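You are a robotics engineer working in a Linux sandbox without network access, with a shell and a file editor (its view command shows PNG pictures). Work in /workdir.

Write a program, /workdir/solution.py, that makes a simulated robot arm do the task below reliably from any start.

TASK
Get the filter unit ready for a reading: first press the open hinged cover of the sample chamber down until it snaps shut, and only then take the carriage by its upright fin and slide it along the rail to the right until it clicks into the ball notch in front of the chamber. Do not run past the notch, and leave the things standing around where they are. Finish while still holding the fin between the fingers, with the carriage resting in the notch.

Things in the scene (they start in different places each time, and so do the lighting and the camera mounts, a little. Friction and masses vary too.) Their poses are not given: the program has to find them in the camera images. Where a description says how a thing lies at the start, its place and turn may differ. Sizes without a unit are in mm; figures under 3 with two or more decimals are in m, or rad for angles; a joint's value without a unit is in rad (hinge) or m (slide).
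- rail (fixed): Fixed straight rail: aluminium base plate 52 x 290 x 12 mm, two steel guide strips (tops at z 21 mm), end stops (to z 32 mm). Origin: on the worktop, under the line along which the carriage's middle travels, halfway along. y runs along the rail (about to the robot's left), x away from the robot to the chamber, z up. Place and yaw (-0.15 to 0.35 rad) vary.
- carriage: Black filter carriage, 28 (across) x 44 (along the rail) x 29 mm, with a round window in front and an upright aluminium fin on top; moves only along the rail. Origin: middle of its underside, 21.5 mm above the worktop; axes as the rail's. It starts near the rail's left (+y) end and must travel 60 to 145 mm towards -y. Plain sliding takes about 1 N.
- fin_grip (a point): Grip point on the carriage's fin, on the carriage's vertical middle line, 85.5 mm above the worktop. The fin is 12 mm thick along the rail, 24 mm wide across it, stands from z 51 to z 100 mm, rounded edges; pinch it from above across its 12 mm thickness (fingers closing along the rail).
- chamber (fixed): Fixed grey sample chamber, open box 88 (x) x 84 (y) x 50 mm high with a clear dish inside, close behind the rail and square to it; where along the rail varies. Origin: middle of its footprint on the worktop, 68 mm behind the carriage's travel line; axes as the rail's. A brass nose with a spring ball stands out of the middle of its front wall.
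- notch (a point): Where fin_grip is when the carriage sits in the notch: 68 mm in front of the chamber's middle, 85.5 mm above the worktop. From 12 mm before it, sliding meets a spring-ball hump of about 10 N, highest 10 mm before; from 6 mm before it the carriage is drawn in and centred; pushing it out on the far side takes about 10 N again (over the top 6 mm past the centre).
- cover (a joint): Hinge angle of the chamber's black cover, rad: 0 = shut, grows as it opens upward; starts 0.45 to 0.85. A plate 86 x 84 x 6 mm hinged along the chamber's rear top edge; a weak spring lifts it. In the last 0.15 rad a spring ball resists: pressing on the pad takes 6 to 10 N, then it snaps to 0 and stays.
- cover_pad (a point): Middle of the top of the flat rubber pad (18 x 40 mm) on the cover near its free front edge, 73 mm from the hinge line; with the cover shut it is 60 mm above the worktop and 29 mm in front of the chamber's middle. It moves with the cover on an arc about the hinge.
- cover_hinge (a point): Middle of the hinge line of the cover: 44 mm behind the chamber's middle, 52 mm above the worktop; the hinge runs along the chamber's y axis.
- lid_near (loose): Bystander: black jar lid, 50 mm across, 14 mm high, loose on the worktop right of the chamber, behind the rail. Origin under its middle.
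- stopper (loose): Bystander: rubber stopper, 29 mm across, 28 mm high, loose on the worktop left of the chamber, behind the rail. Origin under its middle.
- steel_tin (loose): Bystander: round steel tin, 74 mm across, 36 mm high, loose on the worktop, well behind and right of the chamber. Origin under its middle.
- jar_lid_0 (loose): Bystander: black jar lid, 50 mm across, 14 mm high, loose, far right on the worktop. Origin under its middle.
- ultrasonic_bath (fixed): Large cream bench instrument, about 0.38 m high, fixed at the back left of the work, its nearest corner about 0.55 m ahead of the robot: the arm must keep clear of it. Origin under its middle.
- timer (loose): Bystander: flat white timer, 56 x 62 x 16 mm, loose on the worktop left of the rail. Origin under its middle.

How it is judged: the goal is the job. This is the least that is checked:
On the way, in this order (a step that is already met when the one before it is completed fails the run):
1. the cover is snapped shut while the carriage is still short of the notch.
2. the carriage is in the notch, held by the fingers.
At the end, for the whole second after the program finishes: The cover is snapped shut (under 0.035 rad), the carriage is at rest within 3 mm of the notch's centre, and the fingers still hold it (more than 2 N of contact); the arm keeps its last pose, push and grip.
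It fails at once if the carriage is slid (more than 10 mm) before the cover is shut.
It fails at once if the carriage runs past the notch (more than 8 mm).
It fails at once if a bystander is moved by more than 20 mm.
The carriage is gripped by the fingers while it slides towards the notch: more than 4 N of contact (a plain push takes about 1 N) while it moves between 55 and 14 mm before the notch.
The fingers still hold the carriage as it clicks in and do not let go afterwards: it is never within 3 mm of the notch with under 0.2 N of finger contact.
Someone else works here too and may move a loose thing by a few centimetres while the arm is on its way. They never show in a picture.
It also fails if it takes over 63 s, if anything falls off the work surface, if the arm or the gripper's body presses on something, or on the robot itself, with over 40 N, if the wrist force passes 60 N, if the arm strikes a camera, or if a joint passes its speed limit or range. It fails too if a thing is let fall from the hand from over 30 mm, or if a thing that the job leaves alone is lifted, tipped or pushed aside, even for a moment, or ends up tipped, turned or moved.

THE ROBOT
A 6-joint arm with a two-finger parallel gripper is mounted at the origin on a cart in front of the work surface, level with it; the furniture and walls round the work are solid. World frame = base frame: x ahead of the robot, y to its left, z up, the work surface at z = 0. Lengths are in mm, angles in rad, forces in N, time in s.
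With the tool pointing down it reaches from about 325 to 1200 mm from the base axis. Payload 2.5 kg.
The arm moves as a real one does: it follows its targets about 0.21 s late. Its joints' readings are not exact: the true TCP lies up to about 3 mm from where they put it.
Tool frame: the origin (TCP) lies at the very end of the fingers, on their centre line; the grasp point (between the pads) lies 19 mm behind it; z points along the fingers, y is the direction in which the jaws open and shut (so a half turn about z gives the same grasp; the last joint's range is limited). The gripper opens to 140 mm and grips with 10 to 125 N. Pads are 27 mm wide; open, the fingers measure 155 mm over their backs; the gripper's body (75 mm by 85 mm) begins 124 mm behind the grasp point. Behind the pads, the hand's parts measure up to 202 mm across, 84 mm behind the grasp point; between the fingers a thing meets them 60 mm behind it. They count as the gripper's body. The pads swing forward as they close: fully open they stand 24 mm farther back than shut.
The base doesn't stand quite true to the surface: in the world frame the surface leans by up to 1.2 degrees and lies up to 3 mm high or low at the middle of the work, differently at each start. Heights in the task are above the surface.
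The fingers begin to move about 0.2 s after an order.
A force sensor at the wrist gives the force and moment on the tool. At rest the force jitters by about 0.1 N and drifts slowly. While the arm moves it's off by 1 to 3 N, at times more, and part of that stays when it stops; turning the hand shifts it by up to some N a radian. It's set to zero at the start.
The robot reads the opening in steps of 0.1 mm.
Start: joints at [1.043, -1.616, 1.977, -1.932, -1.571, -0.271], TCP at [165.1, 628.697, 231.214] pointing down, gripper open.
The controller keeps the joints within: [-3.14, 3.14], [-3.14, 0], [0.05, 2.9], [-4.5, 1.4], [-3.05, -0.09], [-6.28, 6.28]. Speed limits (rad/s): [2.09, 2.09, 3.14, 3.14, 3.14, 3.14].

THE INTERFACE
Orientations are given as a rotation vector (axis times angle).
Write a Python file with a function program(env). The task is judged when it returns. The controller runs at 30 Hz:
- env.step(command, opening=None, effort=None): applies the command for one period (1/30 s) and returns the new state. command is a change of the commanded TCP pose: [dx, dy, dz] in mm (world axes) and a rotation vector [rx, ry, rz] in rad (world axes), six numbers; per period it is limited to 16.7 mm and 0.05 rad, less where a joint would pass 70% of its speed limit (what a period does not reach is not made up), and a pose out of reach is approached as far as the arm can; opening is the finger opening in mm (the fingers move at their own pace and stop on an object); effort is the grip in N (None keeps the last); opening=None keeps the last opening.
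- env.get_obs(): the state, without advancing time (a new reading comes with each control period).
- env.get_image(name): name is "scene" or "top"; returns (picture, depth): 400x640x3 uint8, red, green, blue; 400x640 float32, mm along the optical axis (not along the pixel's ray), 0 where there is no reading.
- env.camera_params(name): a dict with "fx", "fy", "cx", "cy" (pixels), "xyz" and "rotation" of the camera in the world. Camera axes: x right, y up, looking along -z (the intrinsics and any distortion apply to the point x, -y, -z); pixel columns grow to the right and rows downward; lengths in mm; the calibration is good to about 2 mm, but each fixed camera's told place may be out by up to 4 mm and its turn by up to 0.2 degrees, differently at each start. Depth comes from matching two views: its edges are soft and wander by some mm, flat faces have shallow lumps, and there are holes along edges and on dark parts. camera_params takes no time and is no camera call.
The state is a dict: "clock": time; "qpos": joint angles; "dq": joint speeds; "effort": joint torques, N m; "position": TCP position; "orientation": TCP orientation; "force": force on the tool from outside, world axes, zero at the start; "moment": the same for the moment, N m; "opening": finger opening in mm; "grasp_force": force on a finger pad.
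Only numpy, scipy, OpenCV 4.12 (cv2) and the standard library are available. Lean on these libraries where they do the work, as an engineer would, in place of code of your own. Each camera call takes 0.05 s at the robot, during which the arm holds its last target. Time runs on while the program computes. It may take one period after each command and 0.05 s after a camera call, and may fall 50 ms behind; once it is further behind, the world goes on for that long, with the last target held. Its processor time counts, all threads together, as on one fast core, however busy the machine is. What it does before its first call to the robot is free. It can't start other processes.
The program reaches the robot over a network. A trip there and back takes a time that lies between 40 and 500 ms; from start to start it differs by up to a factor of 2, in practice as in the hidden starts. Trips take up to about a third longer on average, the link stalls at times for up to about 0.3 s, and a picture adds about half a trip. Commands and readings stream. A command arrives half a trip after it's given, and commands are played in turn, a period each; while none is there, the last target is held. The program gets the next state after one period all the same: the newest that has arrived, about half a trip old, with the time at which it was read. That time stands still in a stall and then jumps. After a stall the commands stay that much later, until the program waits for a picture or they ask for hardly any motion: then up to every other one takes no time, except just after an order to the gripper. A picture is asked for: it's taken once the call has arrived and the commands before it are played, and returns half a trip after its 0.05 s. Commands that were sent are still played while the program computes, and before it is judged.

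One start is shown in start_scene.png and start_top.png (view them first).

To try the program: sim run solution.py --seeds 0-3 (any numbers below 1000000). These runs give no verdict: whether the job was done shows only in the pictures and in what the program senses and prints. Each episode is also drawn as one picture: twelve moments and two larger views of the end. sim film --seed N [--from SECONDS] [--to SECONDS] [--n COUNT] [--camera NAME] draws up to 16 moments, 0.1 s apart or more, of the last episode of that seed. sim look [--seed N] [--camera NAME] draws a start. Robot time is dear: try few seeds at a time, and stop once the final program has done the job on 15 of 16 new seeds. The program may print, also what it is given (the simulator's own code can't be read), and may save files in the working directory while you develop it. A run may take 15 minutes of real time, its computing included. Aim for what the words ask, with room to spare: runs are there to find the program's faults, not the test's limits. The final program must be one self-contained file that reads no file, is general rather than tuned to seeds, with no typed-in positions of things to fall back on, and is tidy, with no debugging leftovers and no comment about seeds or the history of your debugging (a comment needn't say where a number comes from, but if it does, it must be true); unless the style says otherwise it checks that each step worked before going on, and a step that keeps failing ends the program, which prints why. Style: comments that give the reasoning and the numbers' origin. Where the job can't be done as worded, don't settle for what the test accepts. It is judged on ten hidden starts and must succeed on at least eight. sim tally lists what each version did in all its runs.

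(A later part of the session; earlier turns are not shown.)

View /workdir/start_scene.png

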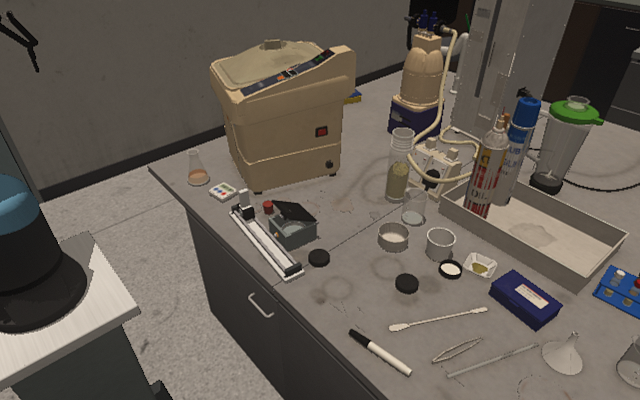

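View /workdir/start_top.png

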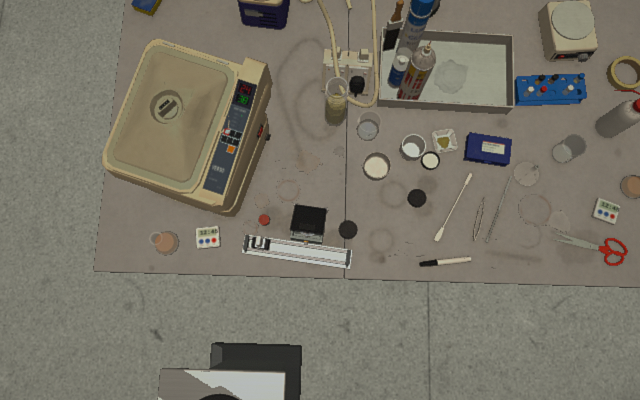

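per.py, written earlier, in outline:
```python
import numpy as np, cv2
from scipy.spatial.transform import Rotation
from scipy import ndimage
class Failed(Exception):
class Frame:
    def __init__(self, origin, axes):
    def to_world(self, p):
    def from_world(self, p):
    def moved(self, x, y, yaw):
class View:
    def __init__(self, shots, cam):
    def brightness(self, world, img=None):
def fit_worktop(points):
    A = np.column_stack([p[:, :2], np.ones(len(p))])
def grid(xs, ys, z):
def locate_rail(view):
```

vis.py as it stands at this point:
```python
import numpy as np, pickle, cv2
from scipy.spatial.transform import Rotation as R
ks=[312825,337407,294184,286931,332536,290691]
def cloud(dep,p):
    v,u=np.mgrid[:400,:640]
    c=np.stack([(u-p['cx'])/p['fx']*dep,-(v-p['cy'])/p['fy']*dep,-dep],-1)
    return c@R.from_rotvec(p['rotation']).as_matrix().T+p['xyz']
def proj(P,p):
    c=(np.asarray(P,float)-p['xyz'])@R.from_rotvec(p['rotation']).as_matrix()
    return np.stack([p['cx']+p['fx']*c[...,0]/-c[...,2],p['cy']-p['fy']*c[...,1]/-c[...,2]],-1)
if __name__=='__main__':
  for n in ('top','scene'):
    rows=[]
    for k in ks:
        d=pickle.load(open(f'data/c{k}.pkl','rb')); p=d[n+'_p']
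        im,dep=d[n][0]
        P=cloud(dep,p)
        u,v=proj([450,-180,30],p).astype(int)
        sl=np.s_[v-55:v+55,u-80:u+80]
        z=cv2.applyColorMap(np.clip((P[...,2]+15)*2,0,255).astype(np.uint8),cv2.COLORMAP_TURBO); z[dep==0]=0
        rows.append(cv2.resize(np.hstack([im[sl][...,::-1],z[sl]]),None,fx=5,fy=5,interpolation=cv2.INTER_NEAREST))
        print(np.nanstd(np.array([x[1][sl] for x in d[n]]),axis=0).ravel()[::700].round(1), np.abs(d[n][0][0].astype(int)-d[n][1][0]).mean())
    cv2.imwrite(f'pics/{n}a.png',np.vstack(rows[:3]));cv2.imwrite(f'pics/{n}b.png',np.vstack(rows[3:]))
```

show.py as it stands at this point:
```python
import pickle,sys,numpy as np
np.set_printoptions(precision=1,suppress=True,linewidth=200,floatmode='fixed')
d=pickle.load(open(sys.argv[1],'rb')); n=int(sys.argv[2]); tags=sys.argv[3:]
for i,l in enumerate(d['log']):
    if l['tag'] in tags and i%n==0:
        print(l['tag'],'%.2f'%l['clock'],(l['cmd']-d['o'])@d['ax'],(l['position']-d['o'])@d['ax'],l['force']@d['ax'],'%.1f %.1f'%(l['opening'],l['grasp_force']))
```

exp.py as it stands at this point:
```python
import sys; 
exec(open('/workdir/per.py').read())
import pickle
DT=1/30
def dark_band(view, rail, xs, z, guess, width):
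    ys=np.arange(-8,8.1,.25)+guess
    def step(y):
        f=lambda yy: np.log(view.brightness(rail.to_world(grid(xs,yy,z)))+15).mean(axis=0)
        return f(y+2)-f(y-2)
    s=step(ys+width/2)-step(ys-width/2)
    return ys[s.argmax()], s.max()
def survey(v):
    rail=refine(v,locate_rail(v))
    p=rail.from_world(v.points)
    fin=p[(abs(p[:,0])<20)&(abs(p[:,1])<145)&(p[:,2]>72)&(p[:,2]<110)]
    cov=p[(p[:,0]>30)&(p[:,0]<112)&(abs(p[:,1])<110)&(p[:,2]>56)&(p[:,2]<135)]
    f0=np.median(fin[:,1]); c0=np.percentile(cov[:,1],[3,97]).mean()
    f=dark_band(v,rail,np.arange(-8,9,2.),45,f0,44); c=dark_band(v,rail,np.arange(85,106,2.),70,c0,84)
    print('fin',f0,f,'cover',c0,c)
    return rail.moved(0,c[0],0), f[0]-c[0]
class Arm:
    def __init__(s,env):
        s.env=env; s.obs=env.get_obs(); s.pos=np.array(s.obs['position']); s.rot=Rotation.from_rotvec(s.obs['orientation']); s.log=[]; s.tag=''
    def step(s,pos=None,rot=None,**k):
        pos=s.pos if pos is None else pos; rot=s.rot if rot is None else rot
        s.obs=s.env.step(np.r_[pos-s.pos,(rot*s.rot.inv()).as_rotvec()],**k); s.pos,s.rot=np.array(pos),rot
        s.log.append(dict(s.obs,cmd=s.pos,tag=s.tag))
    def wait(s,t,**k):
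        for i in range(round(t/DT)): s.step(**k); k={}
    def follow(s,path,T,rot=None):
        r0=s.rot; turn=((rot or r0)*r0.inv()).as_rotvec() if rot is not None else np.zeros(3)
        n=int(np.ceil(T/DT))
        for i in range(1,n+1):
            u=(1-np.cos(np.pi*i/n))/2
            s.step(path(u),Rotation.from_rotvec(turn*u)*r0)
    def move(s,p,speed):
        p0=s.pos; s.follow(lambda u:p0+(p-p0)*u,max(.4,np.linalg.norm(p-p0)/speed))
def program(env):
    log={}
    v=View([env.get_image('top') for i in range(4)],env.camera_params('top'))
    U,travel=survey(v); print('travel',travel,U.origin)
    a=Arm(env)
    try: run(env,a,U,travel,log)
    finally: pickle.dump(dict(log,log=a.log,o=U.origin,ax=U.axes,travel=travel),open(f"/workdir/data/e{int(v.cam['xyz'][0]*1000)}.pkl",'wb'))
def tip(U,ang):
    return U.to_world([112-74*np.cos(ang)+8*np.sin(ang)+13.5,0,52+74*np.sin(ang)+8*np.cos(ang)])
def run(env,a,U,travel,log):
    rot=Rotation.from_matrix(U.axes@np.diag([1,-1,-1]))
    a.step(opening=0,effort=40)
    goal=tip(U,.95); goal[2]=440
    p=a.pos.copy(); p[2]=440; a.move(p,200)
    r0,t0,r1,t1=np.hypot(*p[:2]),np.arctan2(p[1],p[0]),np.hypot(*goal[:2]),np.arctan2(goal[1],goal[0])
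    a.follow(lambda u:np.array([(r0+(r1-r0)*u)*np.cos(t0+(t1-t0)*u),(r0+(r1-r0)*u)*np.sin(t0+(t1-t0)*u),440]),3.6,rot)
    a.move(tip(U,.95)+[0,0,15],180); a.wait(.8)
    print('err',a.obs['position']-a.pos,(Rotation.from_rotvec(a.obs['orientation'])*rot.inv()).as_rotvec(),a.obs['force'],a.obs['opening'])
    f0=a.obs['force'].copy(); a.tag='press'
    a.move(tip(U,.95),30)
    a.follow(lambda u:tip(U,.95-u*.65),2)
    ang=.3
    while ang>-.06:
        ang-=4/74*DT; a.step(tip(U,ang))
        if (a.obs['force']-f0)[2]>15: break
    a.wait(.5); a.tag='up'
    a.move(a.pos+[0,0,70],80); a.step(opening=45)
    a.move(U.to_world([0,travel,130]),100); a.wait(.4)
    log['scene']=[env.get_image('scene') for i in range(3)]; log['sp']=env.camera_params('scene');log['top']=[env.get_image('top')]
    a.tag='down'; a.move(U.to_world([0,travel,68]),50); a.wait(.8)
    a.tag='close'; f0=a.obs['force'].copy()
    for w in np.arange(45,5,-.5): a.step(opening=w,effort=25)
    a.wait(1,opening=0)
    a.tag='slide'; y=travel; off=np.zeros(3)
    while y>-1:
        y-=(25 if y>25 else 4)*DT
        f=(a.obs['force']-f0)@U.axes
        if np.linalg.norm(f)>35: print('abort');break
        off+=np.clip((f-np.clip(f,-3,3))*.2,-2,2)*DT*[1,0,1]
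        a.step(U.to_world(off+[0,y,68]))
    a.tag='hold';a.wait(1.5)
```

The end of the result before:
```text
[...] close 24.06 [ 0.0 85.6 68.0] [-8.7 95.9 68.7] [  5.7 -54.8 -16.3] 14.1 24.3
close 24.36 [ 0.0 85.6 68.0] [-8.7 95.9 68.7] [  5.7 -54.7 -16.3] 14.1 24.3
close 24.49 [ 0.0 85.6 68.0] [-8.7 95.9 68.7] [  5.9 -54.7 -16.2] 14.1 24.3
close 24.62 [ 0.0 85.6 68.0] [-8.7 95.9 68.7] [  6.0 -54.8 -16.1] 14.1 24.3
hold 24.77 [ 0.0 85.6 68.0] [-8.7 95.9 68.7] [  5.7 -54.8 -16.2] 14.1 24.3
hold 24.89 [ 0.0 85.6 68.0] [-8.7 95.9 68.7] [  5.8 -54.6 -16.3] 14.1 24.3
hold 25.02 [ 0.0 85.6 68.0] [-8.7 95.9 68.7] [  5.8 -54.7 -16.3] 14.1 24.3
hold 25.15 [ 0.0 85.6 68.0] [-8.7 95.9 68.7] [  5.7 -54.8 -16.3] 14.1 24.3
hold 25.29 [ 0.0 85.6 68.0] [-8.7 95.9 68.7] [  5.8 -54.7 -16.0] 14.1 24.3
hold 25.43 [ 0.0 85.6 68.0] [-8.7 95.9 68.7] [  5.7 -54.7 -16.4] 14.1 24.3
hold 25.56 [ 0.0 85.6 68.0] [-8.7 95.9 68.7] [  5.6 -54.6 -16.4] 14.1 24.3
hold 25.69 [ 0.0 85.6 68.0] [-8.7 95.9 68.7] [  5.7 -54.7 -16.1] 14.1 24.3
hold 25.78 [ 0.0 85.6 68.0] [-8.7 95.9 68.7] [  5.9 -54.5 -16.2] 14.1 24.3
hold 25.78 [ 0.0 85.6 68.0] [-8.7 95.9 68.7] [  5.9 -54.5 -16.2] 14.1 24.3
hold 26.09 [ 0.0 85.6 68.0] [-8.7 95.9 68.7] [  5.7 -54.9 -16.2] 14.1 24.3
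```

```bash
cd /workdir; cat > t2.py <<'E'
from per import *
import pickle,sys
rows=[]
for f in sys.argv[1:]:
    d=pickle.load(open(f,'rb')); U=Frame(d['o'],d['ax'])
    s=View(d['scene'],d['sp']); p=U.from_world(s.points)
    q=p[(abs(p[:,1])<30)&(p[:,0]>-50)&(p[:,0]<140)&(p[:,2]>-15)&(p[:,2]<130)]
    for x in range(30,110,10): print(x,np.median(q[(q[:,0]>x)&(q[:,0]<x+10),2]).round(1),end='; ')
    print()
    from vis import proj
    u,v=proj(U.to_world([50,30,50]),d['sp']).astype(int)
    rows.append(cv2.resize((255*(s.rgb[v-50:v+50,u-70:u+70,::-1]/255)**.6).astype(np.uint8),None,fx=7,fy=7,interpolation=cv2.INTER_CUBIC))
cv2.imwrite('pics/a.png',np.hstack(rows))
E
python3 t2.py data/e3*.pkl; sim film --seed 1 --from 13 --to 16.5 --n 12
```

View /workdir/pics/a.png

```text
30 65.9; 40 66.3; 50 64.4; 60 62.7; 70 60.9; 80 59.0; 90 57.7; 100 55.4; 
30 46.6; 40 67.0; 50 66.3; 60 64.3; 70 62.8; 80 61.4; 90 59.9; 100 57.8; 
picture: /workdir/pics/part_0_1.png
```

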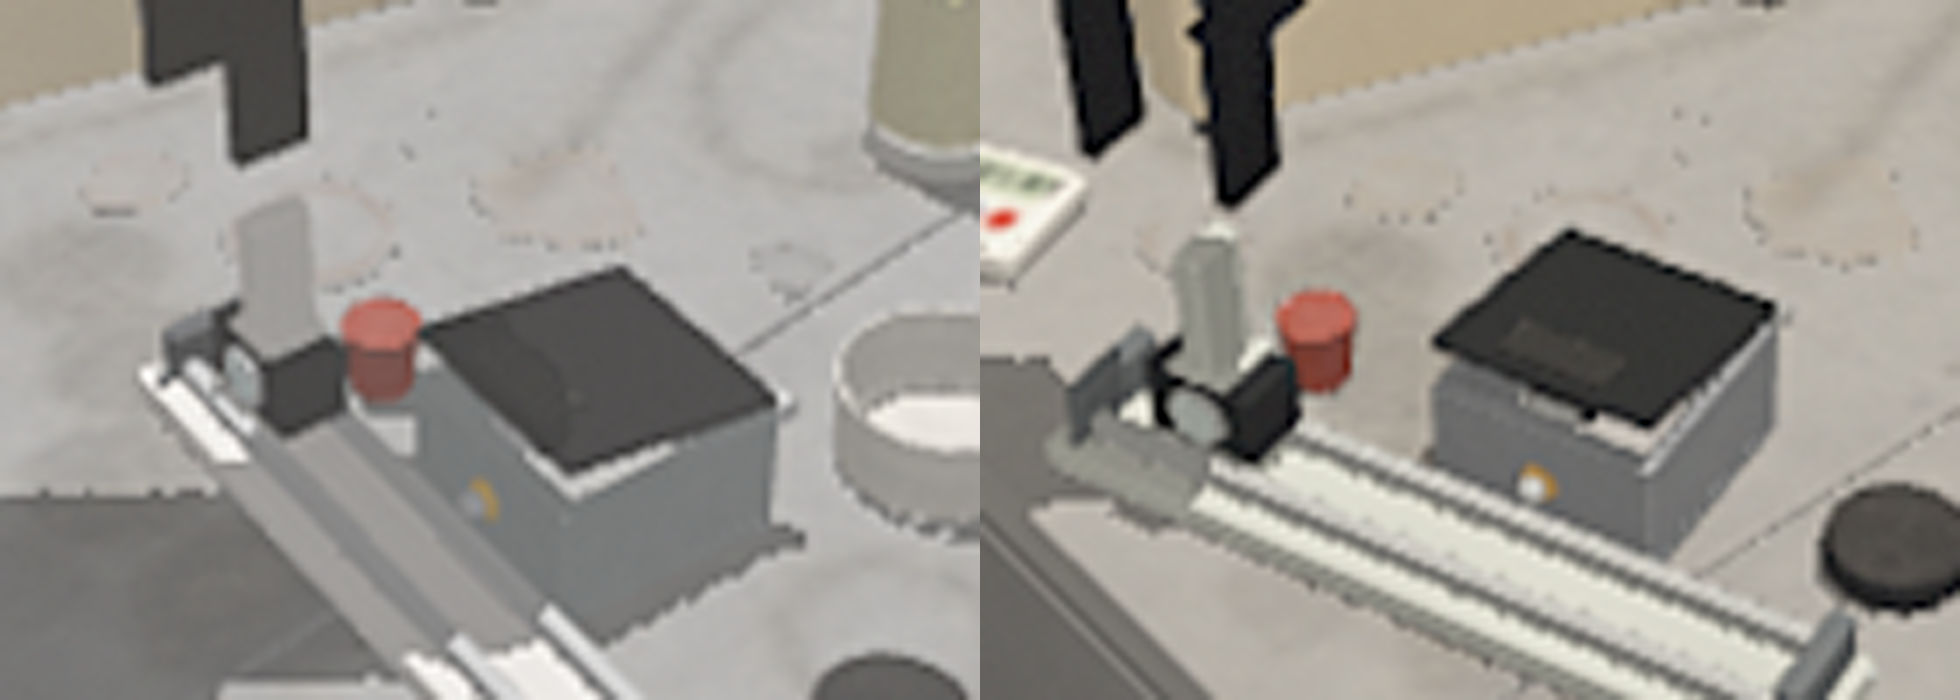

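```bash
cd /workdir; python3 - <<'E'
s=open('exp.py').read()
s=s.replace("440]),3.6,rot)","440]),4.6,rot)")
i=s.index("    ang=.3\n")
s=s[:i]+'''    def look():
        sc=[env.get_image('scene') for i in range(2)]; log.setdefault('seq',[]).append(sc[0][0]); log['sp']=env.camera_params('scene')
        p=U.from_world(View(sc,log['sp']).points); q=p[(p[:,1]<-15)&(p[:,1]>-35)&(p[:,0]>40)&(p[:,0]<100)&(p[:,2]>45)&(p[:,2]<130)]
        a.wait(.1)
        print(U.from_world(a.pos).round(1),U.from_world(a.obs['position']).round(1),((a.obs['force']-f0)@U.axes).round(1),(a.obs['moment']@U.axes).round(2),np.polyfit(q[:,0]-70,q[:,2],1).round(3))
    a.move(tip(U,.17),10); a.wait(.5)
    for ang in np.arange(.17,-.08,-.014):
        a.move(tip(U,ang),10); a.wait(.3); look()
        if (a.obs['force']-f0)[2]>30: break
    for dz in (2,2,2,4,10,20):
        a.move(a.pos+[0,0,dz],40); a.wait(.3); look()
    a.wait(2); look()
'''
open('exp2.py','w').write(s)
E
sim run exp2.py --seeds 1
```

```text
seed 1: ran (41.61 s, 0.51 s of it while the program computed)
  peaks (forces smoothed over 0.04 s; joint_speed as a share of its limit): {'wrist_N': 33.97, 'joint_speed': 0.28}
  printed:
    [ 7.75000e-01  4.75104e+02 -2.47721e+02  3.25000e-01] [ 1.740e-02 -6.000e-04  9.998e-01]
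      edge 0.0014 1.92 1.0 0.13
      edge 0.0 0.01 1.0 0.13
    fin 92.1951623284597 (np.float64(91.4451623284597), np.float32(1.6612887)) cover -17.29308442715105 (np.float64(-16.04308442715105), np.float32(1.6044886))
    travel 107.48824675561076 [ 481.9560307  -262.3134474     1.37041675]
    err [0.00648982 0.00389803 0.01996178] [6.90600595e-06 9.41876256e-06 2.24428660e-06] [-3.69878481 -0.4141951   0.18962961] 0.0
    [53.9 -0.  72.4] [54.  -0.1 72.5] [1.  0.1 0.8] [ 0.04 -0.37  0.  ] [-6.2000e-02  6.6168e+01]
    [53.6 -0.  71.4] [53.8 -0.1 71.5] [ 1.1 -0.   0.7] [ 0.03 -0.38 -0.01] [-0.112 65.516]
    [53.4 -0.  70.4] [53.5 -0.1 70.5] [0.6 0.1 0.7] [ 0.03 -0.37 -0.01] [-0.139 65.218]
    [53.1 -0.  69.4] [53.3 -0.2 69.6] [0.8 1.4 3.8] [ 0.4  -0.32 -0.01] [-0.098 63.092]
    [52.9 -0.  68.4] [53.3 -0.3 69. ] [-0.2  3.8 11.5] [ 1.46  0.16 -0.05] [-0.216 67.532]
    [52.7 -0.  67.3] [53.1 -0.5 68. ] [-0.5  3.1 12. ] [ 1.21  0.23 -0.04] [-0.11  63.383]
    [52.5 -0.  66.3] [53.  -0.7 67.4] [-2.3  7.  21.7] [ 2.6   1.06 -0.08] [-2.4000e-02  6.5213e+01]
    [52.3 -0.  65.3] [52.6 -0.3 65.8] [0.6 2.  7.5] [ 0.75 -0.1  -0.02] [-0.113 63.538]
    [52.1 -0.  64.3] [52.1 -0.  64.3] [0.2 0.2 0.2] [-0.01 -0.02  0.  ] [-0.153 64.784]
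    [51.9 -0.  63.2] [52.  -0.2 63.5] [-0.9  2.5  6.2] [ 0.85  0.45 -0.02] [-0.07  63.757]
    [51.8  0.  62.2] [51.8 -0.1 62.3] [-0.1  1.   2.5] [ 0.37  0.14 -0.01] [-0.081 64.145]
    [51.6 -0.  61.2] [51.6 -0.  61.2] [ 0.2 -0.1 -0.2] [-0.01 -0.02 -0.  ] [-0.15  62.708]
    [51.5 -0.  60.1] [51.5 -0.  60.1] [ 0.1  0.  -0.6] [-0.01 -0.02 -0.01] [-4.6000e-02  6.3491e+01]
    [51.4  0.  59.1] [51.5 -0.2 59.4] [-1.8  2.5  7.2] [ 0.99  0.79 -0.02] [-0.188 62.803]
    [51.3 -0.  58.1] [51.5 -0.4 58.8] [-5.4  6.7 19. ] [ 2.5   2.09 -0.05] [-0.302 64.551]
    [51.2  0.  57. ] [51.5 -0.7 58.2] [-8.6 11.6 30.6] [ 4.04  3.41 -0.06] [-0.15  63.126]
    [51.2  0.  59. ] [51.4 -0.2 59.4] [-0.3  2.5  6.5] [ 0.85  0.11 -0.02] [-0.256 63.571]
    [51.2  0.  61. ] [51.2  0.  61. ] [-0.2  0.1  0.1] [-0.01 -0.02 -0.  ] [-0.193 62.65 ]
    [51.1  0.  63. ] [51.1  0.  63. ] [-0.   0.  -0.3] [-0.01 -0.02 -0.01] [-0.109 61.263]
    [51.1  0.1 67. ] [51.1  0.1 67. ] [-0.   0.1  0.2] [-0.02 -0.01 -0.  ] [-1.7000e-02  5.9116e+01]
    [50.9  0.1 77. ] [50.9  0.1 77. ] [-0.2  0.1 -0.1] [-0.   -0.01 -0.01] [-6.0000e-03  5.9028e+01]
    [50.6  0.2 97. ] [50.6  0.2 97. ] [ 0.  -0.3 -0.3] [-0.   -0.02 -0.01] [-4.3000e-02  5.6862e+01]
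    [50.6  0.2 97. ] [50.6  0.2 97. ] [ 0.3 -0.1 -0.3] [-0.   -0.01  0.  ] [-1.8000e-02  5.7209e+01]
seed 1 drawn, picture: /workdir/pics/film_9_1.png
1 run
```

```bash
cd /workdir; python3 - <<'E'
s=open('exp.py').read()
s=s.replace("440]),3.6,rot)","440]),4.6,rot)")
i=s.index("    ang=.3\n"); j=s.index("    a.wait(.5); a.tag='up'")
s=s[:i]+'''    ang=.3; off=np.zeros(3); onset=None
    for k in range(400):
        f=(a.obs['force']-f0)@U.axes; z=U.from_world(a.obs['position'])[2]
        if onset is None and f[2]>3: onset=z
        if onset and z<onset-9 and f[2]>10: break
        lead=z-U.from_world(a.pos)[2]
        ang-=np.clip(LEAD-lead,0,SPEED*DT)/74
        off+=np.clip(f*GAIN,-3,3)*DT*[1,1,0]
        a.step(tip(U,ang)+U.axes@off)
'''+s[j:]
s=s.replace("while y>-1:","while y>-9:").replace("effort=25","effort=EFF").replace("    a.tag='hold';","    a.tag='back'\n    for k in range(70):\n        y+=3*DT; a.step(U.to_world(off+[0,y,68]))\n    a.tag='hold';")
open('expA.py','w').write(s.replace('data/e','data/A')+'\nLEAD,SPEED,GAIN,EFF=2.0,2.5,.25,25\n')
open('expB.py','w').write(s.replace('data/e','data/B')+'\nLEAD,SPEED,GAIN,EFF=3.0,12,0,60\n')
E
sim run expA.py --seeds 1 | grep -v edge;sim run expB.py --seeds 1| grep -v edge
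python3 show.py data/A337407.pkl 3 press | tail -65;python3 show.py data/B337407.pkl 2 press | tail -45
```

```bash
cd /workdir; for k in A B; do python3 show.py data/${k}337407.pkl 4 slide back hold | tail -65| head -58; done
```

```text
seed 1: ran (51.44 s, 0.41 s of it while the program computed)
  peaks (forces smoothed over 0.04 s; joint_speed as a share of its limit): {'wrist_N': 28.33, 'joint_speed': 0.28}
  printed:
    [ 7.75000e-01  4.75104e+02 -2.47721e+02  3.25000e-01] [ 1.740e-02 -6.000e-04  9.998e-01]
    fin 92.1951623284597 (np.float64(91.4451623284597), np.float32(1.6612887)) cover -17.29308442715105 (np.float64(-16.04308442715105), np.float32(1.6044886))
    travel 107.48824675561076 [ 481.9560307  -262.3134474     1.37041675]
    err [0.00648982 0.00389803 0.01996178] [6.90600595e-06 9.41876256e-06 2.24428660e-06] [-3.69878481 -0.4141951   0.18962961] 0.0
seed 1 drawn, picture: /workdir/pics/film_10_1.png
1 run
seed 1: ran (41.04 s, 0.41 s of it while the program computed)
  peaks (forces smoothed over 0.04 s; joint_speed as a share of its limit): {'wrist_N': 41.95, 'joint_speed': 0.28}
  printed:
    [ 7.75000e-01  4.75104e+02 -2.47721e+02  3.25000e-01] [ 1.740e-02 -6.000e-04  9.998e-01]
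    fin 92.1951623284597 (np.float64(91.4451623284597), np.float32(1.6612887)) cover -17.29308442715105 (np.float64(-16.04308442715105), np.float32(1.6044886))
    travel 107.48824675561076 [ 481.9560307  -262.3134474     1.37041675]
    err [0.00648982 0.00389803 0.01996178] [6.90600595e-06 9.41876256e-06 2.24428660e-06] [-3.69878481 -0.4141951   0.18962961] 0.0
seed 1 drawn, picture: /workdir/pics/film_11_1.png
1 run
press 19.11 [51.9  1.9 65.4] [53.1 -0.1 67.4] [-4.2  3.2 27.4] 0.0 13.6
press 19.21 [51.9  1.9 65.4] [53.1 -0.1 67.4] [-3.7  2.8 26.9] 0.0 13.4
press 19.30 [51.9  2.0 65.4] [53.1 -0.0 67.4] [-3.4  2.3 26.6] 0.0 13.2
press 19.40 [52.0  2.0 65.4] [53.1  0.0 67.4] [-2.8  1.9 26.2] 0.0 13.0
press 19.50 [52.0  2.0 65.4] [53.1  0.1 67.4] [-2.9  1.8 26.1] 0.0 12.9
press 19.61 [52.0  2.1 65.4] [53.1  0.1 67.4] [-2.9  1.4 25.9] 0.0 12.8
press 19.71 [52.0  2.1 65.4] [53.1  0.1 67.4] [-3.0  1.2 25.8] 0.0 12.8
press 19.80 [52.0  2.1 65.4] [53.1  0.1 67.4] [-3.0  0.9 25.8] 0.0 12.8
press 19.91 [52.0  2.1 65.4] [53.1  0.1 67.4] [-3.3  0.8 25.6] 0.0 12.8
press 20.00 [52.0  2.1 65.4] [53.1  0.1 67.4] [-3.3  1.1 25.6] 0.0 12.8
press 20.10 [52.0  2.1 65.4] [53.1  0.1 67.4] [-3.5  0.8 25.5] 0.0 12.8
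press 20.21 [52.0  2.1 65.4] [53.1  0.1 67.4] [-3.6  0.8 25.7] 0.0 12.8
press 20.31 [52.0  2.1 65.4] [53.1  0.1 67.4] [-3.7  0.8 25.7] 0.0 12.8
press 20.41 [52.0  2.1 65.4] [53.1  0.1 67.4] [-3.6  0.7 25.7] 0.0 12.8
press 20.50 [52.0  2.1 65.4] [53.1  0.1 67.4] [-3.7  0.8 25.7] 0.0 12.8
press 20.60 [52.0  2.1 65.4] [53.1  0.1 67.4] [-3.8  1.0 25.7] 0.0 12.8
press 20.70 [52.0  2.1 65.4] [53.1  0.1 67.4] [-3.6  0.8 25.8] 0.0 12.8
press 20.81 [52.0  2.1 65.4] [53.1  0.1 67.4] [-3.7  0.6 25.8] 0.0 12.8
press 20.91 [52.0  2.1 65.4] [53.1  0.1 67.4] [-3.8  0.7 25.7] 0.0 12.8
press 21.01 [52.0  2.1 65.4] [53.1  0.1 67.4] [-3.8  0.7 25.6] 0.0 12.8
press 21.10 [52.0  2.1 65.4] [53.1  0.1 67.4] [-3.7  0.7 25.7] 0.0 12.8
press 21.20 [52.0  2.1 65.4] [53.1  0.1 67.4] [-3.6  0.8 25.8] 0.0 12.8
press 21.30 [52.0  2.1 65.4] [53.1  0.1 67.4] [-3.8  0.8 25.8] 0.0 12.8
press 21.41 [52.0  2.1 65.4] [53.1  0.1 67.4] [-3.6  0.8 25.5] 0.0 12.8
press 21.50 [52.0  2.1 65.4] [53.1  0.1 67.4] [-3.9  0.7 25.9] 0.0 12.8
press 21.60 [52.0  2.1 65.4] [53.1  0.1 67.4] [-3.8  0.7 25.6] 0.0 12.8
press 21.71 [52.0  2.1 65.4] [53.1  0.1 67.4] [-3.7  0.7 25.8] 0.0 12.8
press 21.81 [52.0  2.1 65.4] [53.1  0.1 67.4] [-3.7  0.5 25.8] 0.0 12.7
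press 21.90 [52.0  2.1 65.4] [53.1  0.1 67.4] [-3.4  0.8 25.8] 0.0 12.7
press 22.00 [52.0  2.1 65.4] [53.1  0.1 67.4] [-3.6  0.6 25.9] 0.0 12.7
press 22.10 [52.0  2.1 65.4] [53.1  0.1 67.4] [-3.6  0.7 25.8] 0.0 12.7
press 22.20 [52.0  2.1 65.4] [53.1  0.1 67.4] [-3.7  0.6 26.0] 0.0 12.8
press 22.31 [52.0  2.1 65.4] [53.1  0.1 67.4] [-3.7  0.7 25.6] 0.0 12.8
press 22.40 [52.0  2.1 65.4] [53.1  0.1 67.4] [-3.8  0.9 25.8] 0.0 12.8
press 22.50 [52.0  2.1 65.4] [53.1  0.1 67.4] [-3.8  0.8 25.8] 0.0 12.8
press 22.60 [52.0  2.1 65.4] [53.1  0.1 67.4] [-3.7  0.9 25.9] 0.0 12.8
press 22.70 [52.0  2.1 65.4] [53.1  0.1 67.4] [-3.9  0.7 25.8] 0.0 12.8
press 22.80 [52.0  2.1 65.4] [53.1  0.1 67.4] [-3.8  0.9 25.8] 0.0 12.8
press 22.89 [52.0  2.1 65.4] [53.1  0.1 67.4] [-3.5  0.9 25.7] 0.0 12.8
press 23.00 [52.0  2.1 65.4] [53.1  0.1 67.4] [-3.8  0.7 25.8] 0.0 12.8
press 23.10 [52.0  2.1 65.4] [53.1  0.1 67.4] [-3.8  0.7 25.9] 0.0 12.8
press 23.20 [52.0  2.1 65.4] [53.1  0.1 67.4] [-3.7  0.8 25.9] 0.0 12.8
press 23.30 [52.0  2.1 65.4] [53.1  0.1 67.4] [-3.6  0.9 25.7] 0.0 12.8
press 23.40 [52.0  2.1 65.4] [53.1  0.1 67.4] [-3.6  0.6 25.7] 0.0 12.8
press 23.51 [52.0  2.1 65.4] [53.1  0.1 67.4] [-3.7  0.8 25.9] 0.0 12.8
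press 23.60 [52.0  2.1 65.4] [53.1  0.1 67.4] [-3.7  0.7 25.9] 0.0 12.8
press 23.70 [52.0  2.0 65.4] [53.1  0.1 67.5] [-3.7  0.9 25.7] 0.0 12.8
press 23.80 [52.0  2.1 65.4] [53.1  0.1 67.4] [-3.6  0.8 25.8] 0.0 12.8
press 23.91 [52.0  2.0 65.4] [53.1  0.1 67.5] [-3.6  0.8 25.8] 0.0 12.7
press 24.00 [52.0  2.0 65.4] [53.1  0.1 67.4] [-3.6  0.9 25.9] 0.0 12.7
press 24.10 [52.0  2.0 65.4] [53.1  0.1 67.4] [-3.8  0.6 25.9] 0.0 12.7
press 24.20 [52.0  2.0 65.4] [53.1  0.1 67.4] [-3.6  0.8 25.9] 0.0 12.7
press 24.29 [52.0  2.0 65.4] [53.1  0.1 67.4] [-3.8  0.7 25.8] 0.0 12.7
press 24.40 [52.0  2.0 65.4] [53.1  0.1 67.4] [-3.5  0.7 25.8] 0.0 12.8
press 24.50 [52.0  2.0 65.4] [53.1  0.1 67.4] [-3.6  0.9 25.7] 0.0 12.8
press 24.61 [52.0  2.0 65.4] [53.1  0.1 67.4] [-3.5  0.6 26.0] 0.0 12.8
press 24.71 [52.0  2.0 65.4] [53.1  0.1 67.4] [-3.8  0.7 25.6] 0.0 12.8
press 24.80 [52.0  2.0 65.4] [53.1  0.1 67.4] [-3.7  0.9 25.7] 0.0 12.8
press 24.90 [52.0  2.0 65.4] [53.1  0.1 67.4] [-3.7  0.9 25.6] 0.0 12.8
press 24.99 [52.0  2.0 65.4] [53.1  0.1 67.4] [-3.7  0.9 25.7] 0.0 12.8
press 25.10 [52.0  2.0 65.4] [53.1  0.1 67.4] [-3.7  0.7 25.8] 0.0 12.8
press 25.20 [52.0  2.0 65.4] [53.1  0.1 67.4] [-3.6  0.7 25.8] 0.0 12.8
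press 25.30 [52.0  2.0 65.4] [53.1  0.1 67.4] [-3.7  0.8 25.8] 0.0 12.8
press 25.41 [52.0  2.0 65.4] [53.1  0.1 67.4] [-3.6  0.7 25.6] 0.0 12.8
press 25.50 [52.0  2.0 65.4] [53.1  0.1 67.4] [-3.7  0.6 25.7] 0.0 12.8
press 12.20 [55.3  0.0 76.7] [56.4 -0.1 79.3] [-2.4  1.1  0.6] 0.0 0.4
press 12.27 [55.1 -0.0 76.1] [56.1 -0.1 78.7] [-2.4  1.1  0.3] 0.0 0.4
press 12.33 [54.8 -0.0 75.4] [55.9 -0.1 78.1] [-2.5  0.3  0.8] 0.0 0.4
press 12.40 [54.7  0.0 74.9] [55.7 -0.1 77.5] [-2.7  0.5  1.0] 0.0 0.4
press 12.47 [54.5 -0.0 74.2] [55.5 -0.1 76.9] [-2.7  1.1  1.3] 0.0 0.4
press 12.54 [54.3  0.0 73.6] [55.2 -0.1 76.2] [-2.8  1.1  1.1] 0.0 0.4
press 12.59 [54.1  0.0 73.0] [55.1 -0.1 75.8] [-2.2  1.5  1.0] 0.0 0.4
press 12.67 [53.9 -0.0 72.4] [54.8 -0.1 75.1] [-2.5  1.1  1.4] 0.0 0.4
press 12.74 [53.8 -0.0 71.8] [54.6 -0.1 74.4] [-3.0  0.8  1.3] 0.0 0.4
press 12.81 [53.6  0.0 71.1] [54.4 -0.1 73.8] [-2.7  1.2  0.7] 0.0 0.4
press 12.88 [53.4  0.0 70.6] [54.2 -0.1 73.2] [-2.3  1.0  0.7] 0.0 0.4
press 12.93 [53.3 -0.0 70.0] [54.1 -0.1 72.7] [-2.1  1.1  0.9] 0.0 0.4
press 13.01 [53.1  0.0 69.3] [53.9 -0.1 72.0] [-2.8  0.3  1.1] 0.0 0.5
press 13.07 [53.0  0.0 68.7] [53.8 -0.1 71.4] [-2.5  0.8  1.0] 0.0 0.5
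press 13.13 [52.8 -0.0 68.1] [53.6 -0.1 70.8] [-2.4  1.0  1.3] 0.0 0.5
press 13.20 [52.7  0.0 67.5] [53.4 -0.1 70.2] [-2.8  0.9  1.4] 0.0 0.6
press 13.28 [52.6  0.0 66.9] [53.3 -0.1 69.6] [-2.2  2.2  5.0] -0.0 2.5
press 13.32 [52.5 -0.0 66.5] [53.3 -0.2 69.3] [-2.5  3.7  8.5] -0.0 4.3
press 13.40 [52.4 -0.0 66.1] [53.3 -0.4 68.9] [-4.1  5.8 15.4] -0.0 7.5
press 13.47 [52.3 -0.0 65.6] [53.2 -0.5 68.4] [-4.9  6.6 18.0] -0.0 8.7
press 13.53 [52.3  0.0 65.3] [53.1 -0.6 68.1] [-5.4  8.3 21.9] -0.0 10.6
press 13.60 [52.2 -0.0 65.0] [53.1 -0.7 67.8] [-6.5 10.0 26.6] -0.0 13.0
press 13.68 [52.1  0.0 64.6] [53.0 -0.7 67.4] [-6.2  8.5 22.2] -0.0 11.0
press 13.73 [52.1  0.0 64.2] [52.9 -0.7 66.9] [-5.3  6.9 18.3] -0.0 9.1
press 13.81 [52.0  0.0 63.6] [52.8 -0.6 66.4] [-4.8  5.9 17.4] -0.0 8.8
press 13.87 [51.9  0.0 63.2] [52.7 -0.6 66.0] [-4.7  6.6 13.5] -0.0 6.3
press 13.93 [51.8 -0.0 62.7] [52.5 -0.4 65.3] [-3.5  4.6  8.6] -0.0 4.5
press 14.00 [51.7  0.0 61.9] [52.4 -0.3 64.7] [-3.2  4.3  9.0] -0.0 4.6
press 14.07 [51.7 -0.0 61.5] [52.3 -0.2 64.2] [-2.9  2.7  4.2] -0.0 2.1
press 14.13 [51.6  0.0 60.9] [52.2 -0.2 63.6] [-2.5  1.0  2.3] -0.0 1.2
press 14.20 [51.5  0.0 60.3] [52.1 -0.2 63.0] [-2.2  1.4  4.5] -0.0 2.1
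press 14.28 [51.5 -0.0 59.7] [51.9 -0.1 62.3] [-2.4  1.5  1.9] -0.0 0.9
press 14.34 [51.4 -0.0 59.1] [51.8 -0.1 61.6] [-3.8  0.8  0.5] 0.0 0.1
press 14.40 [51.4 -0.0 58.5] [51.7 -0.0 61.1] [-3.8  0.9  0.2] 0.0 0.0
press 14.47 [51.3  0.0 57.8] [51.6 -0.0 60.4] [-3.7  1.4 -0.4] 0.0 0.0
press 14.54 [51.2  0.0 57.1] [51.5 -0.0 59.8] [-3.6  1.2  0.5] 0.0 0.3
press 14.60 [51.2 -0.0 56.6] [51.5 -0.1 59.4] [-5.3  3.4  8.0] -0.0 4.2
press 14.67 [51.2  0.0 56.4] [51.5 -0.3 59.0] [-7.6  5.9 15.7] -0.0 7.9
press 14.72 [51.2  0.0 56.4] [51.5 -0.4 58.7] [-9.6  8.2 22.1] -0.0 11.0
press 14.81 [51.2  0.0 56.4] [51.5 -0.6 58.3] [-11.8  11.0  29.4] 0.0 14.8
press 14.87 [51.2  0.0 56.4] [51.5 -0.7 58.1] [-13.1  12.6  33.0] 0.0 16.6
press 14.93 [51.2  0.0 56.4] [51.5 -0.7 58.0] [-13.8  13.5  35.2] 0.0 17.6
press 15.01 [51.2  0.0 56.4] [51.5 -0.8 57.9] [-14.4  14.1  36.8] 0.0 18.4
press 15.07 [51.2  0.0 56.4] [51.5 -0.8 57.9] [-14.4  14.6  37.4] 0.0 18.7
press 15.14 [51.2  0.0 56.4] [51.5 -0.8 57.8] [-14.7  14.6  37.8] 0.0 18.9
```

```text
slide 41.46 [-0.0  9.9 68.5] [ 0.2 11.1 68.6] [-2.2  1.8  3.6] 11.2 24.4
slide 41.62 [ 0.0  9.4 68.5] [ 0.2 10.4 68.6] [-2.0  1.8  2.5] 11.2 24.4
slide 41.76 [ 0.0  8.9 68.5] [ 0.2  9.9 68.6] [-2.2  1.8  2.8] 11.2 24.4
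slide 41.90 [-0.0  8.3 68.5] [ 0.2  9.3 68.6] [-2.0  1.8  2.5] 11.2 24.4
slide 42.02 [-0.0  7.8 68.5] [ 0.2  8.8 68.6] [-1.8  2.1  2.3] 11.2 24.4
slide 42.15 [ 0.0  7.3 68.5] [ 0.2  8.3 68.6] [-1.8  1.9  2.8] 11.2 24.4
slide 42.28 [ 0.0  6.7 68.5] [ 0.2  7.8 68.6] [-1.9  2.7  3.8] 11.2 24.5
slide 42.42 [ 0.0  6.2 68.5] [ 0.2  7.4 68.6] [-2.6  5.5  6.0] 11.2 24.8
slide 42.56 [ 0.0  5.7 68.7] [ 0.2  7.0 68.6] [-3.1  8.2  8.4] 11.2 25.0
slide 42.68 [ 0.0  5.1 68.8] [ 0.2  6.6 68.6] [-3.0  9.7  9.2] 11.1 25.2
slide 42.83 [ 0.0  4.6 69.0] [ 0.2  6.2 68.6] [-2.9 10.2  8.1] 11.1 25.1
slide 42.96 [ 0.0  4.1 69.1] [ 0.2  5.9 68.6] [-2.5 10.7  6.9] 11.1 25.0
slide 43.09 [-0.0  3.5 69.2] [ 0.1  5.5 68.7] [-2.1 12.1  6.3] 11.1 25.0
slide 43.23 [-0.0  3.0 69.3] [ 0.1  5.1 68.7] [-1.7 11.7  3.5] 11.1 24.8
slide 43.36 [ 0.0  2.5 69.3] [ 0.1  4.7 68.7] [-1.0 11.2  2.6] 11.1 24.6
slide 43.49 [-0.0  1.9 69.3] [ 0.1  4.2 68.7] [-0.6 12.2  3.1] 11.1 24.7
slide 43.62 [ 0.0  1.4 69.3] [ 0.1  3.6 68.7] [-0.2 10.6  1.0] 11.1 24.5
slide 43.77 [ 0.0  0.9 69.3] [ 0.1  3.0 68.8] [-0.0  9.1 -0.4] 11.1 24.3
slide 43.90 [ 0.0  0.3 69.3] [ 0.1  2.4 68.8] [ 0.0  7.4 -1.8] 11.1 24.3
slide 44.02 [ 0.0 -0.2 69.3] [ 0.1  1.9 68.8] [ 0.3  6.7 -2.5] 11.1 24.2
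slide 44.15 [ 0.0 -0.7 69.3] [ 0.1  1.4 68.8] [ 0.4  6.0 -3.3] 11.1 24.2
slide 44.29 [ 0.0 -1.3 69.3] [ 0.1  0.7 68.8] [ 0.2  5.2 -4.8] 11.1 24.2
slide 44.42 [ 0.1 -1.8 69.3] [ 0.1  0.1 68.8] [ 0.2  4.3 -5.1] 11.1 24.2
slide 44.56 [ 0.1 -2.3 69.3] [ 0.1 -0.5 68.8] [ 0.5  3.5 -5.2] 11.1 24.2
slide 44.69 [ 0.1 -2.9 69.2] [ 0.1 -1.0 68.8] [ 0.3  2.8 -6.3] 11.1 24.3
slide 44.83 [ 0.1 -3.4 69.1] [ 0.1 -1.7 68.8] [ 0.2  2.4 -5.7] 11.1 24.3
slide 44.96 [ 0.1 -3.9 69.1] [ 0.1 -2.3 68.8] [ 0.1  1.2 -5.8] 11.1 24.3
slide 45.09 [ 0.1 -4.5 69.0] [ 0.2 -2.9 68.8] [-0.6  1.1 -5.2] 11.1 24.4
slide 45.23 [ 0.1 -5.0 69.0] [ 0.2 -3.6 68.8] [-0.9  1.1 -4.2] 11.1 24.5
slide 45.36 [ 0.1 -5.5 69.0] [ 0.2 -4.1 68.8] [-0.4  1.3 -3.3] 11.1 24.5
slide 45.50 [ 0.1 -6.1 69.0] [ 0.2 -4.6 68.8] [-1.1  3.1 -1.0] 11.1 24.8
slide 45.62 [ 0.1 -6.6 69.0] [ 0.2 -5.0 68.7] [-2.0  6.2  2.5] 11.1 25.1
slide 45.75 [ 0.1 -7.1 69.0] [ 0.2 -5.3 68.7] [-2.3  8.4  4.8] 11.1 25.4
slide 45.89 [ 0.1 -7.7 69.1] [ 0.2 -5.8 68.7] [-3.0 10.4  6.4] 11.1 25.6
slide 46.02 [ 0.1 -8.2 69.2] [ 0.2 -6.3 68.7] [-2.9 11.3  6.4] 11.1 25.6
slide 46.17 [ 0.1 -8.7 69.3] [ 0.2 -6.7 68.7] [-3.0 11.2  5.4] 11.1 25.6
back 46.29 [ 0.1 -8.8 69.3] [ 0.2 -7.1 68.8] [-2.3 11.2  4.5] 11.1 25.5
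back 46.43 [ 0.1 -8.4 69.3] [ 0.2 -7.6 68.8] [-2.1 11.3  3.6] 11.1 25.4
back 46.56 [ 0.1 -8.0 69.3] [ 0.2 -7.6 68.8] [-1.8 10.3  2.5] 11.1 25.2
back 46.69 [ 0.1 -7.6 69.3] [ 0.2 -7.4 68.8] [-0.5  7.8 -0.6] 11.1 24.9
back 46.83 [ 0.1 -7.2 69.3] [ 0.2 -7.2 68.8] [ 0.0  4.9 -3.3] 11.1 24.6
back 46.96 [ 0.1 -6.8 69.3] [ 0.2 -7.0 68.8] [ 0.4  3.1 -5.5] 11.1 24.4
back 47.09 [ 0.1 -6.4 69.3] [ 0.2 -6.7 68.9] [ 1.1  0.4 -7.9] 11.1 24.2
back 47.23 [ 0.1 -6.0 69.3] [ 0.2 -6.4 68.9] [ 1.0 -0.1 -8.6] 11.1 24.3
back 47.36 [ 0.1 -5.6 69.3] [ 0.2 -6.0 68.9] [ 0.7  0.2 -8.4] 11.1 24.3
back 47.48 [ 0.1 -5.2 69.3] [ 0.2 -5.6 68.9] [ 0.8  0.0 -8.4] 11.1 24.3
back 47.63 [ 0.1 -4.8 69.3] [ 0.2 -5.1 68.9] [ 0.9 -0.0 -8.3] 11.1 24.3
back 47.76 [ 0.1 -4.4 69.3] [ 0.2 -4.8 68.9] [ 1.2  0.1 -8.2] 11.1 24.3
back 47.90 [ 0.1 -4.0 69.3] [ 0.2 -4.4 68.8] [ 1.5 -1.0 -9.3] 11.1 24.2
back 48.02 [ 0.1 -3.6 69.3] [ 0.2 -4.1 68.9] [  2.1  -3.0 -11.3] 11.1 24.2
back 48.16 [ 0.1 -3.2 69.3] [ 0.2 -3.8 68.9] [  2.5  -5.6 -14.0] 11.1 24.2
back 48.29 [ 0.1 -2.8 69.3] [ 0.2 -3.5 68.9] [  2.8  -7.0 -15.2] 11.1 24.2
back 48.42 [ 0.1 -2.4 69.3] [ 0.2 -3.2 68.9] [  2.8  -8.3 -16.7] 11.1 24.3
back 48.57 [ 0.1 -2.0 69.3] [ 0.2 -2.9 68.9] [  3.1 -10.7 -18.6] 11.1 24.2
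hold 48.69 [ 0.1 -2.0 69.3] [ 0.2 -2.5 68.9] [  3.0 -10.2 -18.9] 11.1 24.2
hold 48.83 [ 0.1 -2.0 69.3] [ 0.2 -2.2 68.9] [  2.7  -8.9 -17.3] 11.1 24.6
hold 48.97 [ 0.1 -2.0 69.3] [ 0.2 -2.1 68.9] [  2.6  -9.0 -17.2] 11.1 24.6
hold 49.09 [ 0.1 -2.0 69.3] [ 0.2 -2.0 68.9] [  2.7  -9.0 -16.9] 11.1 24.6
slide 31.08 [ 0.0  9.9 68.6] [ 0.2 11.0 68.7] [-1.7  1.9  2.6] 10.0 58.4
slide 31.23 [-0.0  9.4 68.6] [ 0.2 10.4 68.7] [-1.9  1.9  3.0] 10.0 58.4
slide 31.36 [ 0.0  8.9 68.6] [ 0.2  9.9 68.8] [-2.2  1.6  3.1] 10.0 58.4
slide 31.50 [ 0.0  8.3 68.6] [ 0.2  9.3 68.8] [-2.4  1.6  3.1] 10.0 58.4
slide 31.62 [-0.0  7.8 68.6] [ 0.2  8.8 68.8] [-2.2  1.7  2.7] 10.0 58.4
slide 31.76 [-0.0  7.3 68.6] [ 0.2  8.3 68.8] [-2.0  2.0  2.8] 10.0 58.4
slide 31.89 [-0.0  6.7 68.6] [ 0.2  7.8 68.8] [-2.3  3.3  4.0] 10.0 58.5
slide 32.02 [ 0.0  6.2 68.7] [ 0.2  7.4 68.7] [-2.7  5.7  6.4] 10.0 58.8
slide 32.15 [ 0.0  5.7 68.8] [ 0.2  7.0 68.7] [-3.2  7.9  8.5] 10.0 59.1
slide 32.29 [ 0.0  5.1 68.9] [ 0.2  6.6 68.7] [-3.1  9.6  9.7] 10.0 59.2
slide 32.42 [ 0.0  4.6 69.1] [ 0.2  6.2 68.8] [-2.7 10.6  8.4] 10.0 59.3
slide 32.56 [-0.0  4.1 69.3] [ 0.2  5.9 68.8] [-2.5 12.4  8.4] 10.0 59.3
slide 32.69 [ 0.0  3.5 69.4] [ 0.1  5.5 68.8] [-2.0 11.6  6.0] 10.0 59.0
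slide 32.83 [-0.0  3.0 69.5] [ 0.1  5.1 68.9] [-1.2 11.2  3.4] 10.0 58.7
slide 32.96 [-0.0  2.5 69.5] [ 0.1  4.7 68.9] [-1.0 13.0  4.2] 9.9 58.8
slide 33.10 [-0.0  1.9 69.5] [ 0.1  4.2 68.9] [-1.0 11.8  2.4] 9.9 58.5
slide 33.22 [ 0.0  1.4 69.5] [ 0.1  3.7 68.9] [-0.4 10.1  0.6] 9.9 58.4
slide 33.37 [ 0.0  0.9 69.5] [ 0.1  3.0 68.9] [-0.2  8.9 -0.9] 9.9 58.3
slide 33.49 [ 0.0  0.3 69.5] [ 0.1  2.5 68.9] [-0.2  8.0 -2.2] 9.9 58.3
slide 33.62 [ 0.0 -0.2 69.5] [ 0.1  1.9 68.9] [-0.1  7.0 -2.7] 9.9 58.3
slide 33.75 [ 0.0 -0.7 69.5] [ 0.1  1.4 68.9] [ 0.1  6.7 -3.0] 9.9 58.4
slide 33.89 [ 0.1 -1.3 69.5] [ 0.1  0.8 68.9] [ 0.2  4.9 -4.5] 9.9 58.3
slide 34.03 [ 0.1 -1.8 69.5] [ 0.1  0.1 69.0] [ 0.4  3.8 -5.8] 9.9 58.3
slide 34.16 [ 0.1 -2.3 69.4] [ 0.1 -0.5 69.0] [ 0.1  3.6 -5.7] 9.9 58.3
slide 34.29 [ 0.1 -2.9 69.3] [ 0.1 -1.0 69.0] [-0.2  2.9 -4.9] 9.9 58.4
slide 34.43 [ 0.1 -3.4 69.3] [ 0.1 -1.7 69.0] [-0.4  2.5 -5.1] 9.9 58.4
slide 34.56 [ 0.1 -3.9 69.2] [ 0.1 -2.3 69.0] [-0.4  1.5 -4.9] 9.9 58.4
slide 34.70 [ 0.1 -4.5 69.2] [ 0.2 -2.9 69.0] [-0.8  1.1 -4.8] 9.9 58.4
slide 34.83 [ 0.1 -5.0 69.2] [ 0.2 -3.5 68.9] [-0.7  0.9 -4.8] 9.9 58.5
slide 34.96 [ 0.1 -5.5 69.1] [ 0.2 -4.1 68.9] [-0.9  0.8 -3.7] 9.9 58.5
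slide 35.09 [ 0.1 -6.1 69.1] [ 0.2 -4.6 68.9] [-1.2  3.0 -1.4] 9.9 58.9
slide 35.23 [ 0.1 -6.6 69.1] [ 0.2 -5.0 68.9] [-2.2  6.6  2.6] 9.9 59.3
slide 35.36 [ 0.1 -7.1 69.1] [ 0.2 -5.4 68.9] [-2.4  9.1  4.8] 9.9 59.6
slide 35.50 [ 0.1 -7.7 69.2] [ 0.2 -5.8 68.9] [-2.9 10.4  6.8] 9.9 59.8
slide 35.62 [ 0.1 -8.2 69.3] [ 0.2 -6.3 68.9] [-2.9 11.1  6.6] 9.9 59.9
slide 35.77 [ 0.1 -8.7 69.4] [ 0.2 -6.7 68.9] [-2.6 11.2  5.5] 9.9 59.8
back 35.89 [ 0.1 -8.8 69.5] [ 0.2 -7.1 68.9] [-2.6 11.7  5.0] 9.9 59.7
back 36.02 [ 0.1 -8.4 69.5] [ 0.2 -7.5 68.9] [-2.0 11.3  3.7] 9.9 59.6
back 36.16 [ 0.1 -8.0 69.5] [ 0.2 -7.6 68.9] [-1.6 10.5  2.3] 9.9 59.4
back 36.29 [ 0.1 -7.6 69.5] [ 0.2 -7.4 69.0] [-0.7  8.2 -0.4] 9.9 59.1
back 36.42 [ 0.1 -7.2 69.5] [ 0.2 -7.2 69.0] [-0.0  5.2 -3.1] 9.9 58.7
back 36.55 [ 0.1 -6.8 69.5] [ 0.2 -7.0 69.0] [ 0.1  3.1 -5.9] 9.9 58.5
back 36.69 [ 0.1 -6.4 69.5] [ 0.2 -6.7 69.0] [ 0.6  0.1 -8.0] 9.9 58.3
back 36.82 [ 0.1 -6.0 69.5] [ 0.2 -6.4 69.0] [ 0.7 -0.5 -9.2] 9.9 58.3
back 36.96 [ 0.1 -5.6 69.5] [ 0.2 -6.0 69.0] [ 0.8  0.3 -7.8] 9.9 58.3
back 37.10 [ 0.1 -5.2 69.5] [ 0.2 -5.5 69.0] [ 0.8  0.2 -8.0] 9.9 58.3
back 37.23 [ 0.1 -4.8 69.5] [ 0.2 -5.1 69.0] [ 0.9  0.0 -8.3] 9.9 58.3
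back 37.36 [ 0.1 -4.4 69.5] [ 0.2 -4.8 69.0] [ 1.0  0.3 -8.4] 9.9 58.3
back 37.49 [ 0.1 -4.0 69.5] [ 0.2 -4.4 69.0] [ 1.5 -0.9 -9.8] 9.9 58.2
back 37.62 [ 0.1 -3.6 69.5] [ 0.2 -4.1 69.0] [  1.9  -3.2 -11.8] 9.9 58.2
back 37.77 [ 0.1 -3.2 69.5] [ 0.2 -3.8 69.0] [  2.0  -6.0 -14.8] 9.9 58.2
back 37.89 [ 0.1 -2.8 69.5] [ 0.2 -3.5 69.0] [  2.3  -7.0 -15.8] 9.9 58.2
back 38.03 [ 0.1 -2.4 69.5] [ 0.2 -3.2 69.0] [  2.4  -8.3 -17.1] 9.9 58.2
back 38.16 [ 0.1 -2.0 69.5] [ 0.2 -2.9 69.1] [  2.7 -10.0 -19.1] 9.9 58.2
hold 38.30 [ 0.1 -2.0 69.5] [ 0.1 -2.5 69.1] [  3.0 -10.5 -19.2] 9.9 58.2
hold 38.43 [ 0.1 -2.0 69.5] [ 0.1 -2.2 69.1] [  2.6  -9.2 -17.5] 9.9 58.5
hold 38.56 [ 0.1 -2.0 69.5] [ 0.1 -2.0 69.1] [  2.7  -9.0 -17.8] 9.9 58.5
hold 38.68 [ 0.1 -2.0 69.5] [ 0.1 -2.0 69.1] [  2.6  -9.2 -17.8] 9.9 58.5
```

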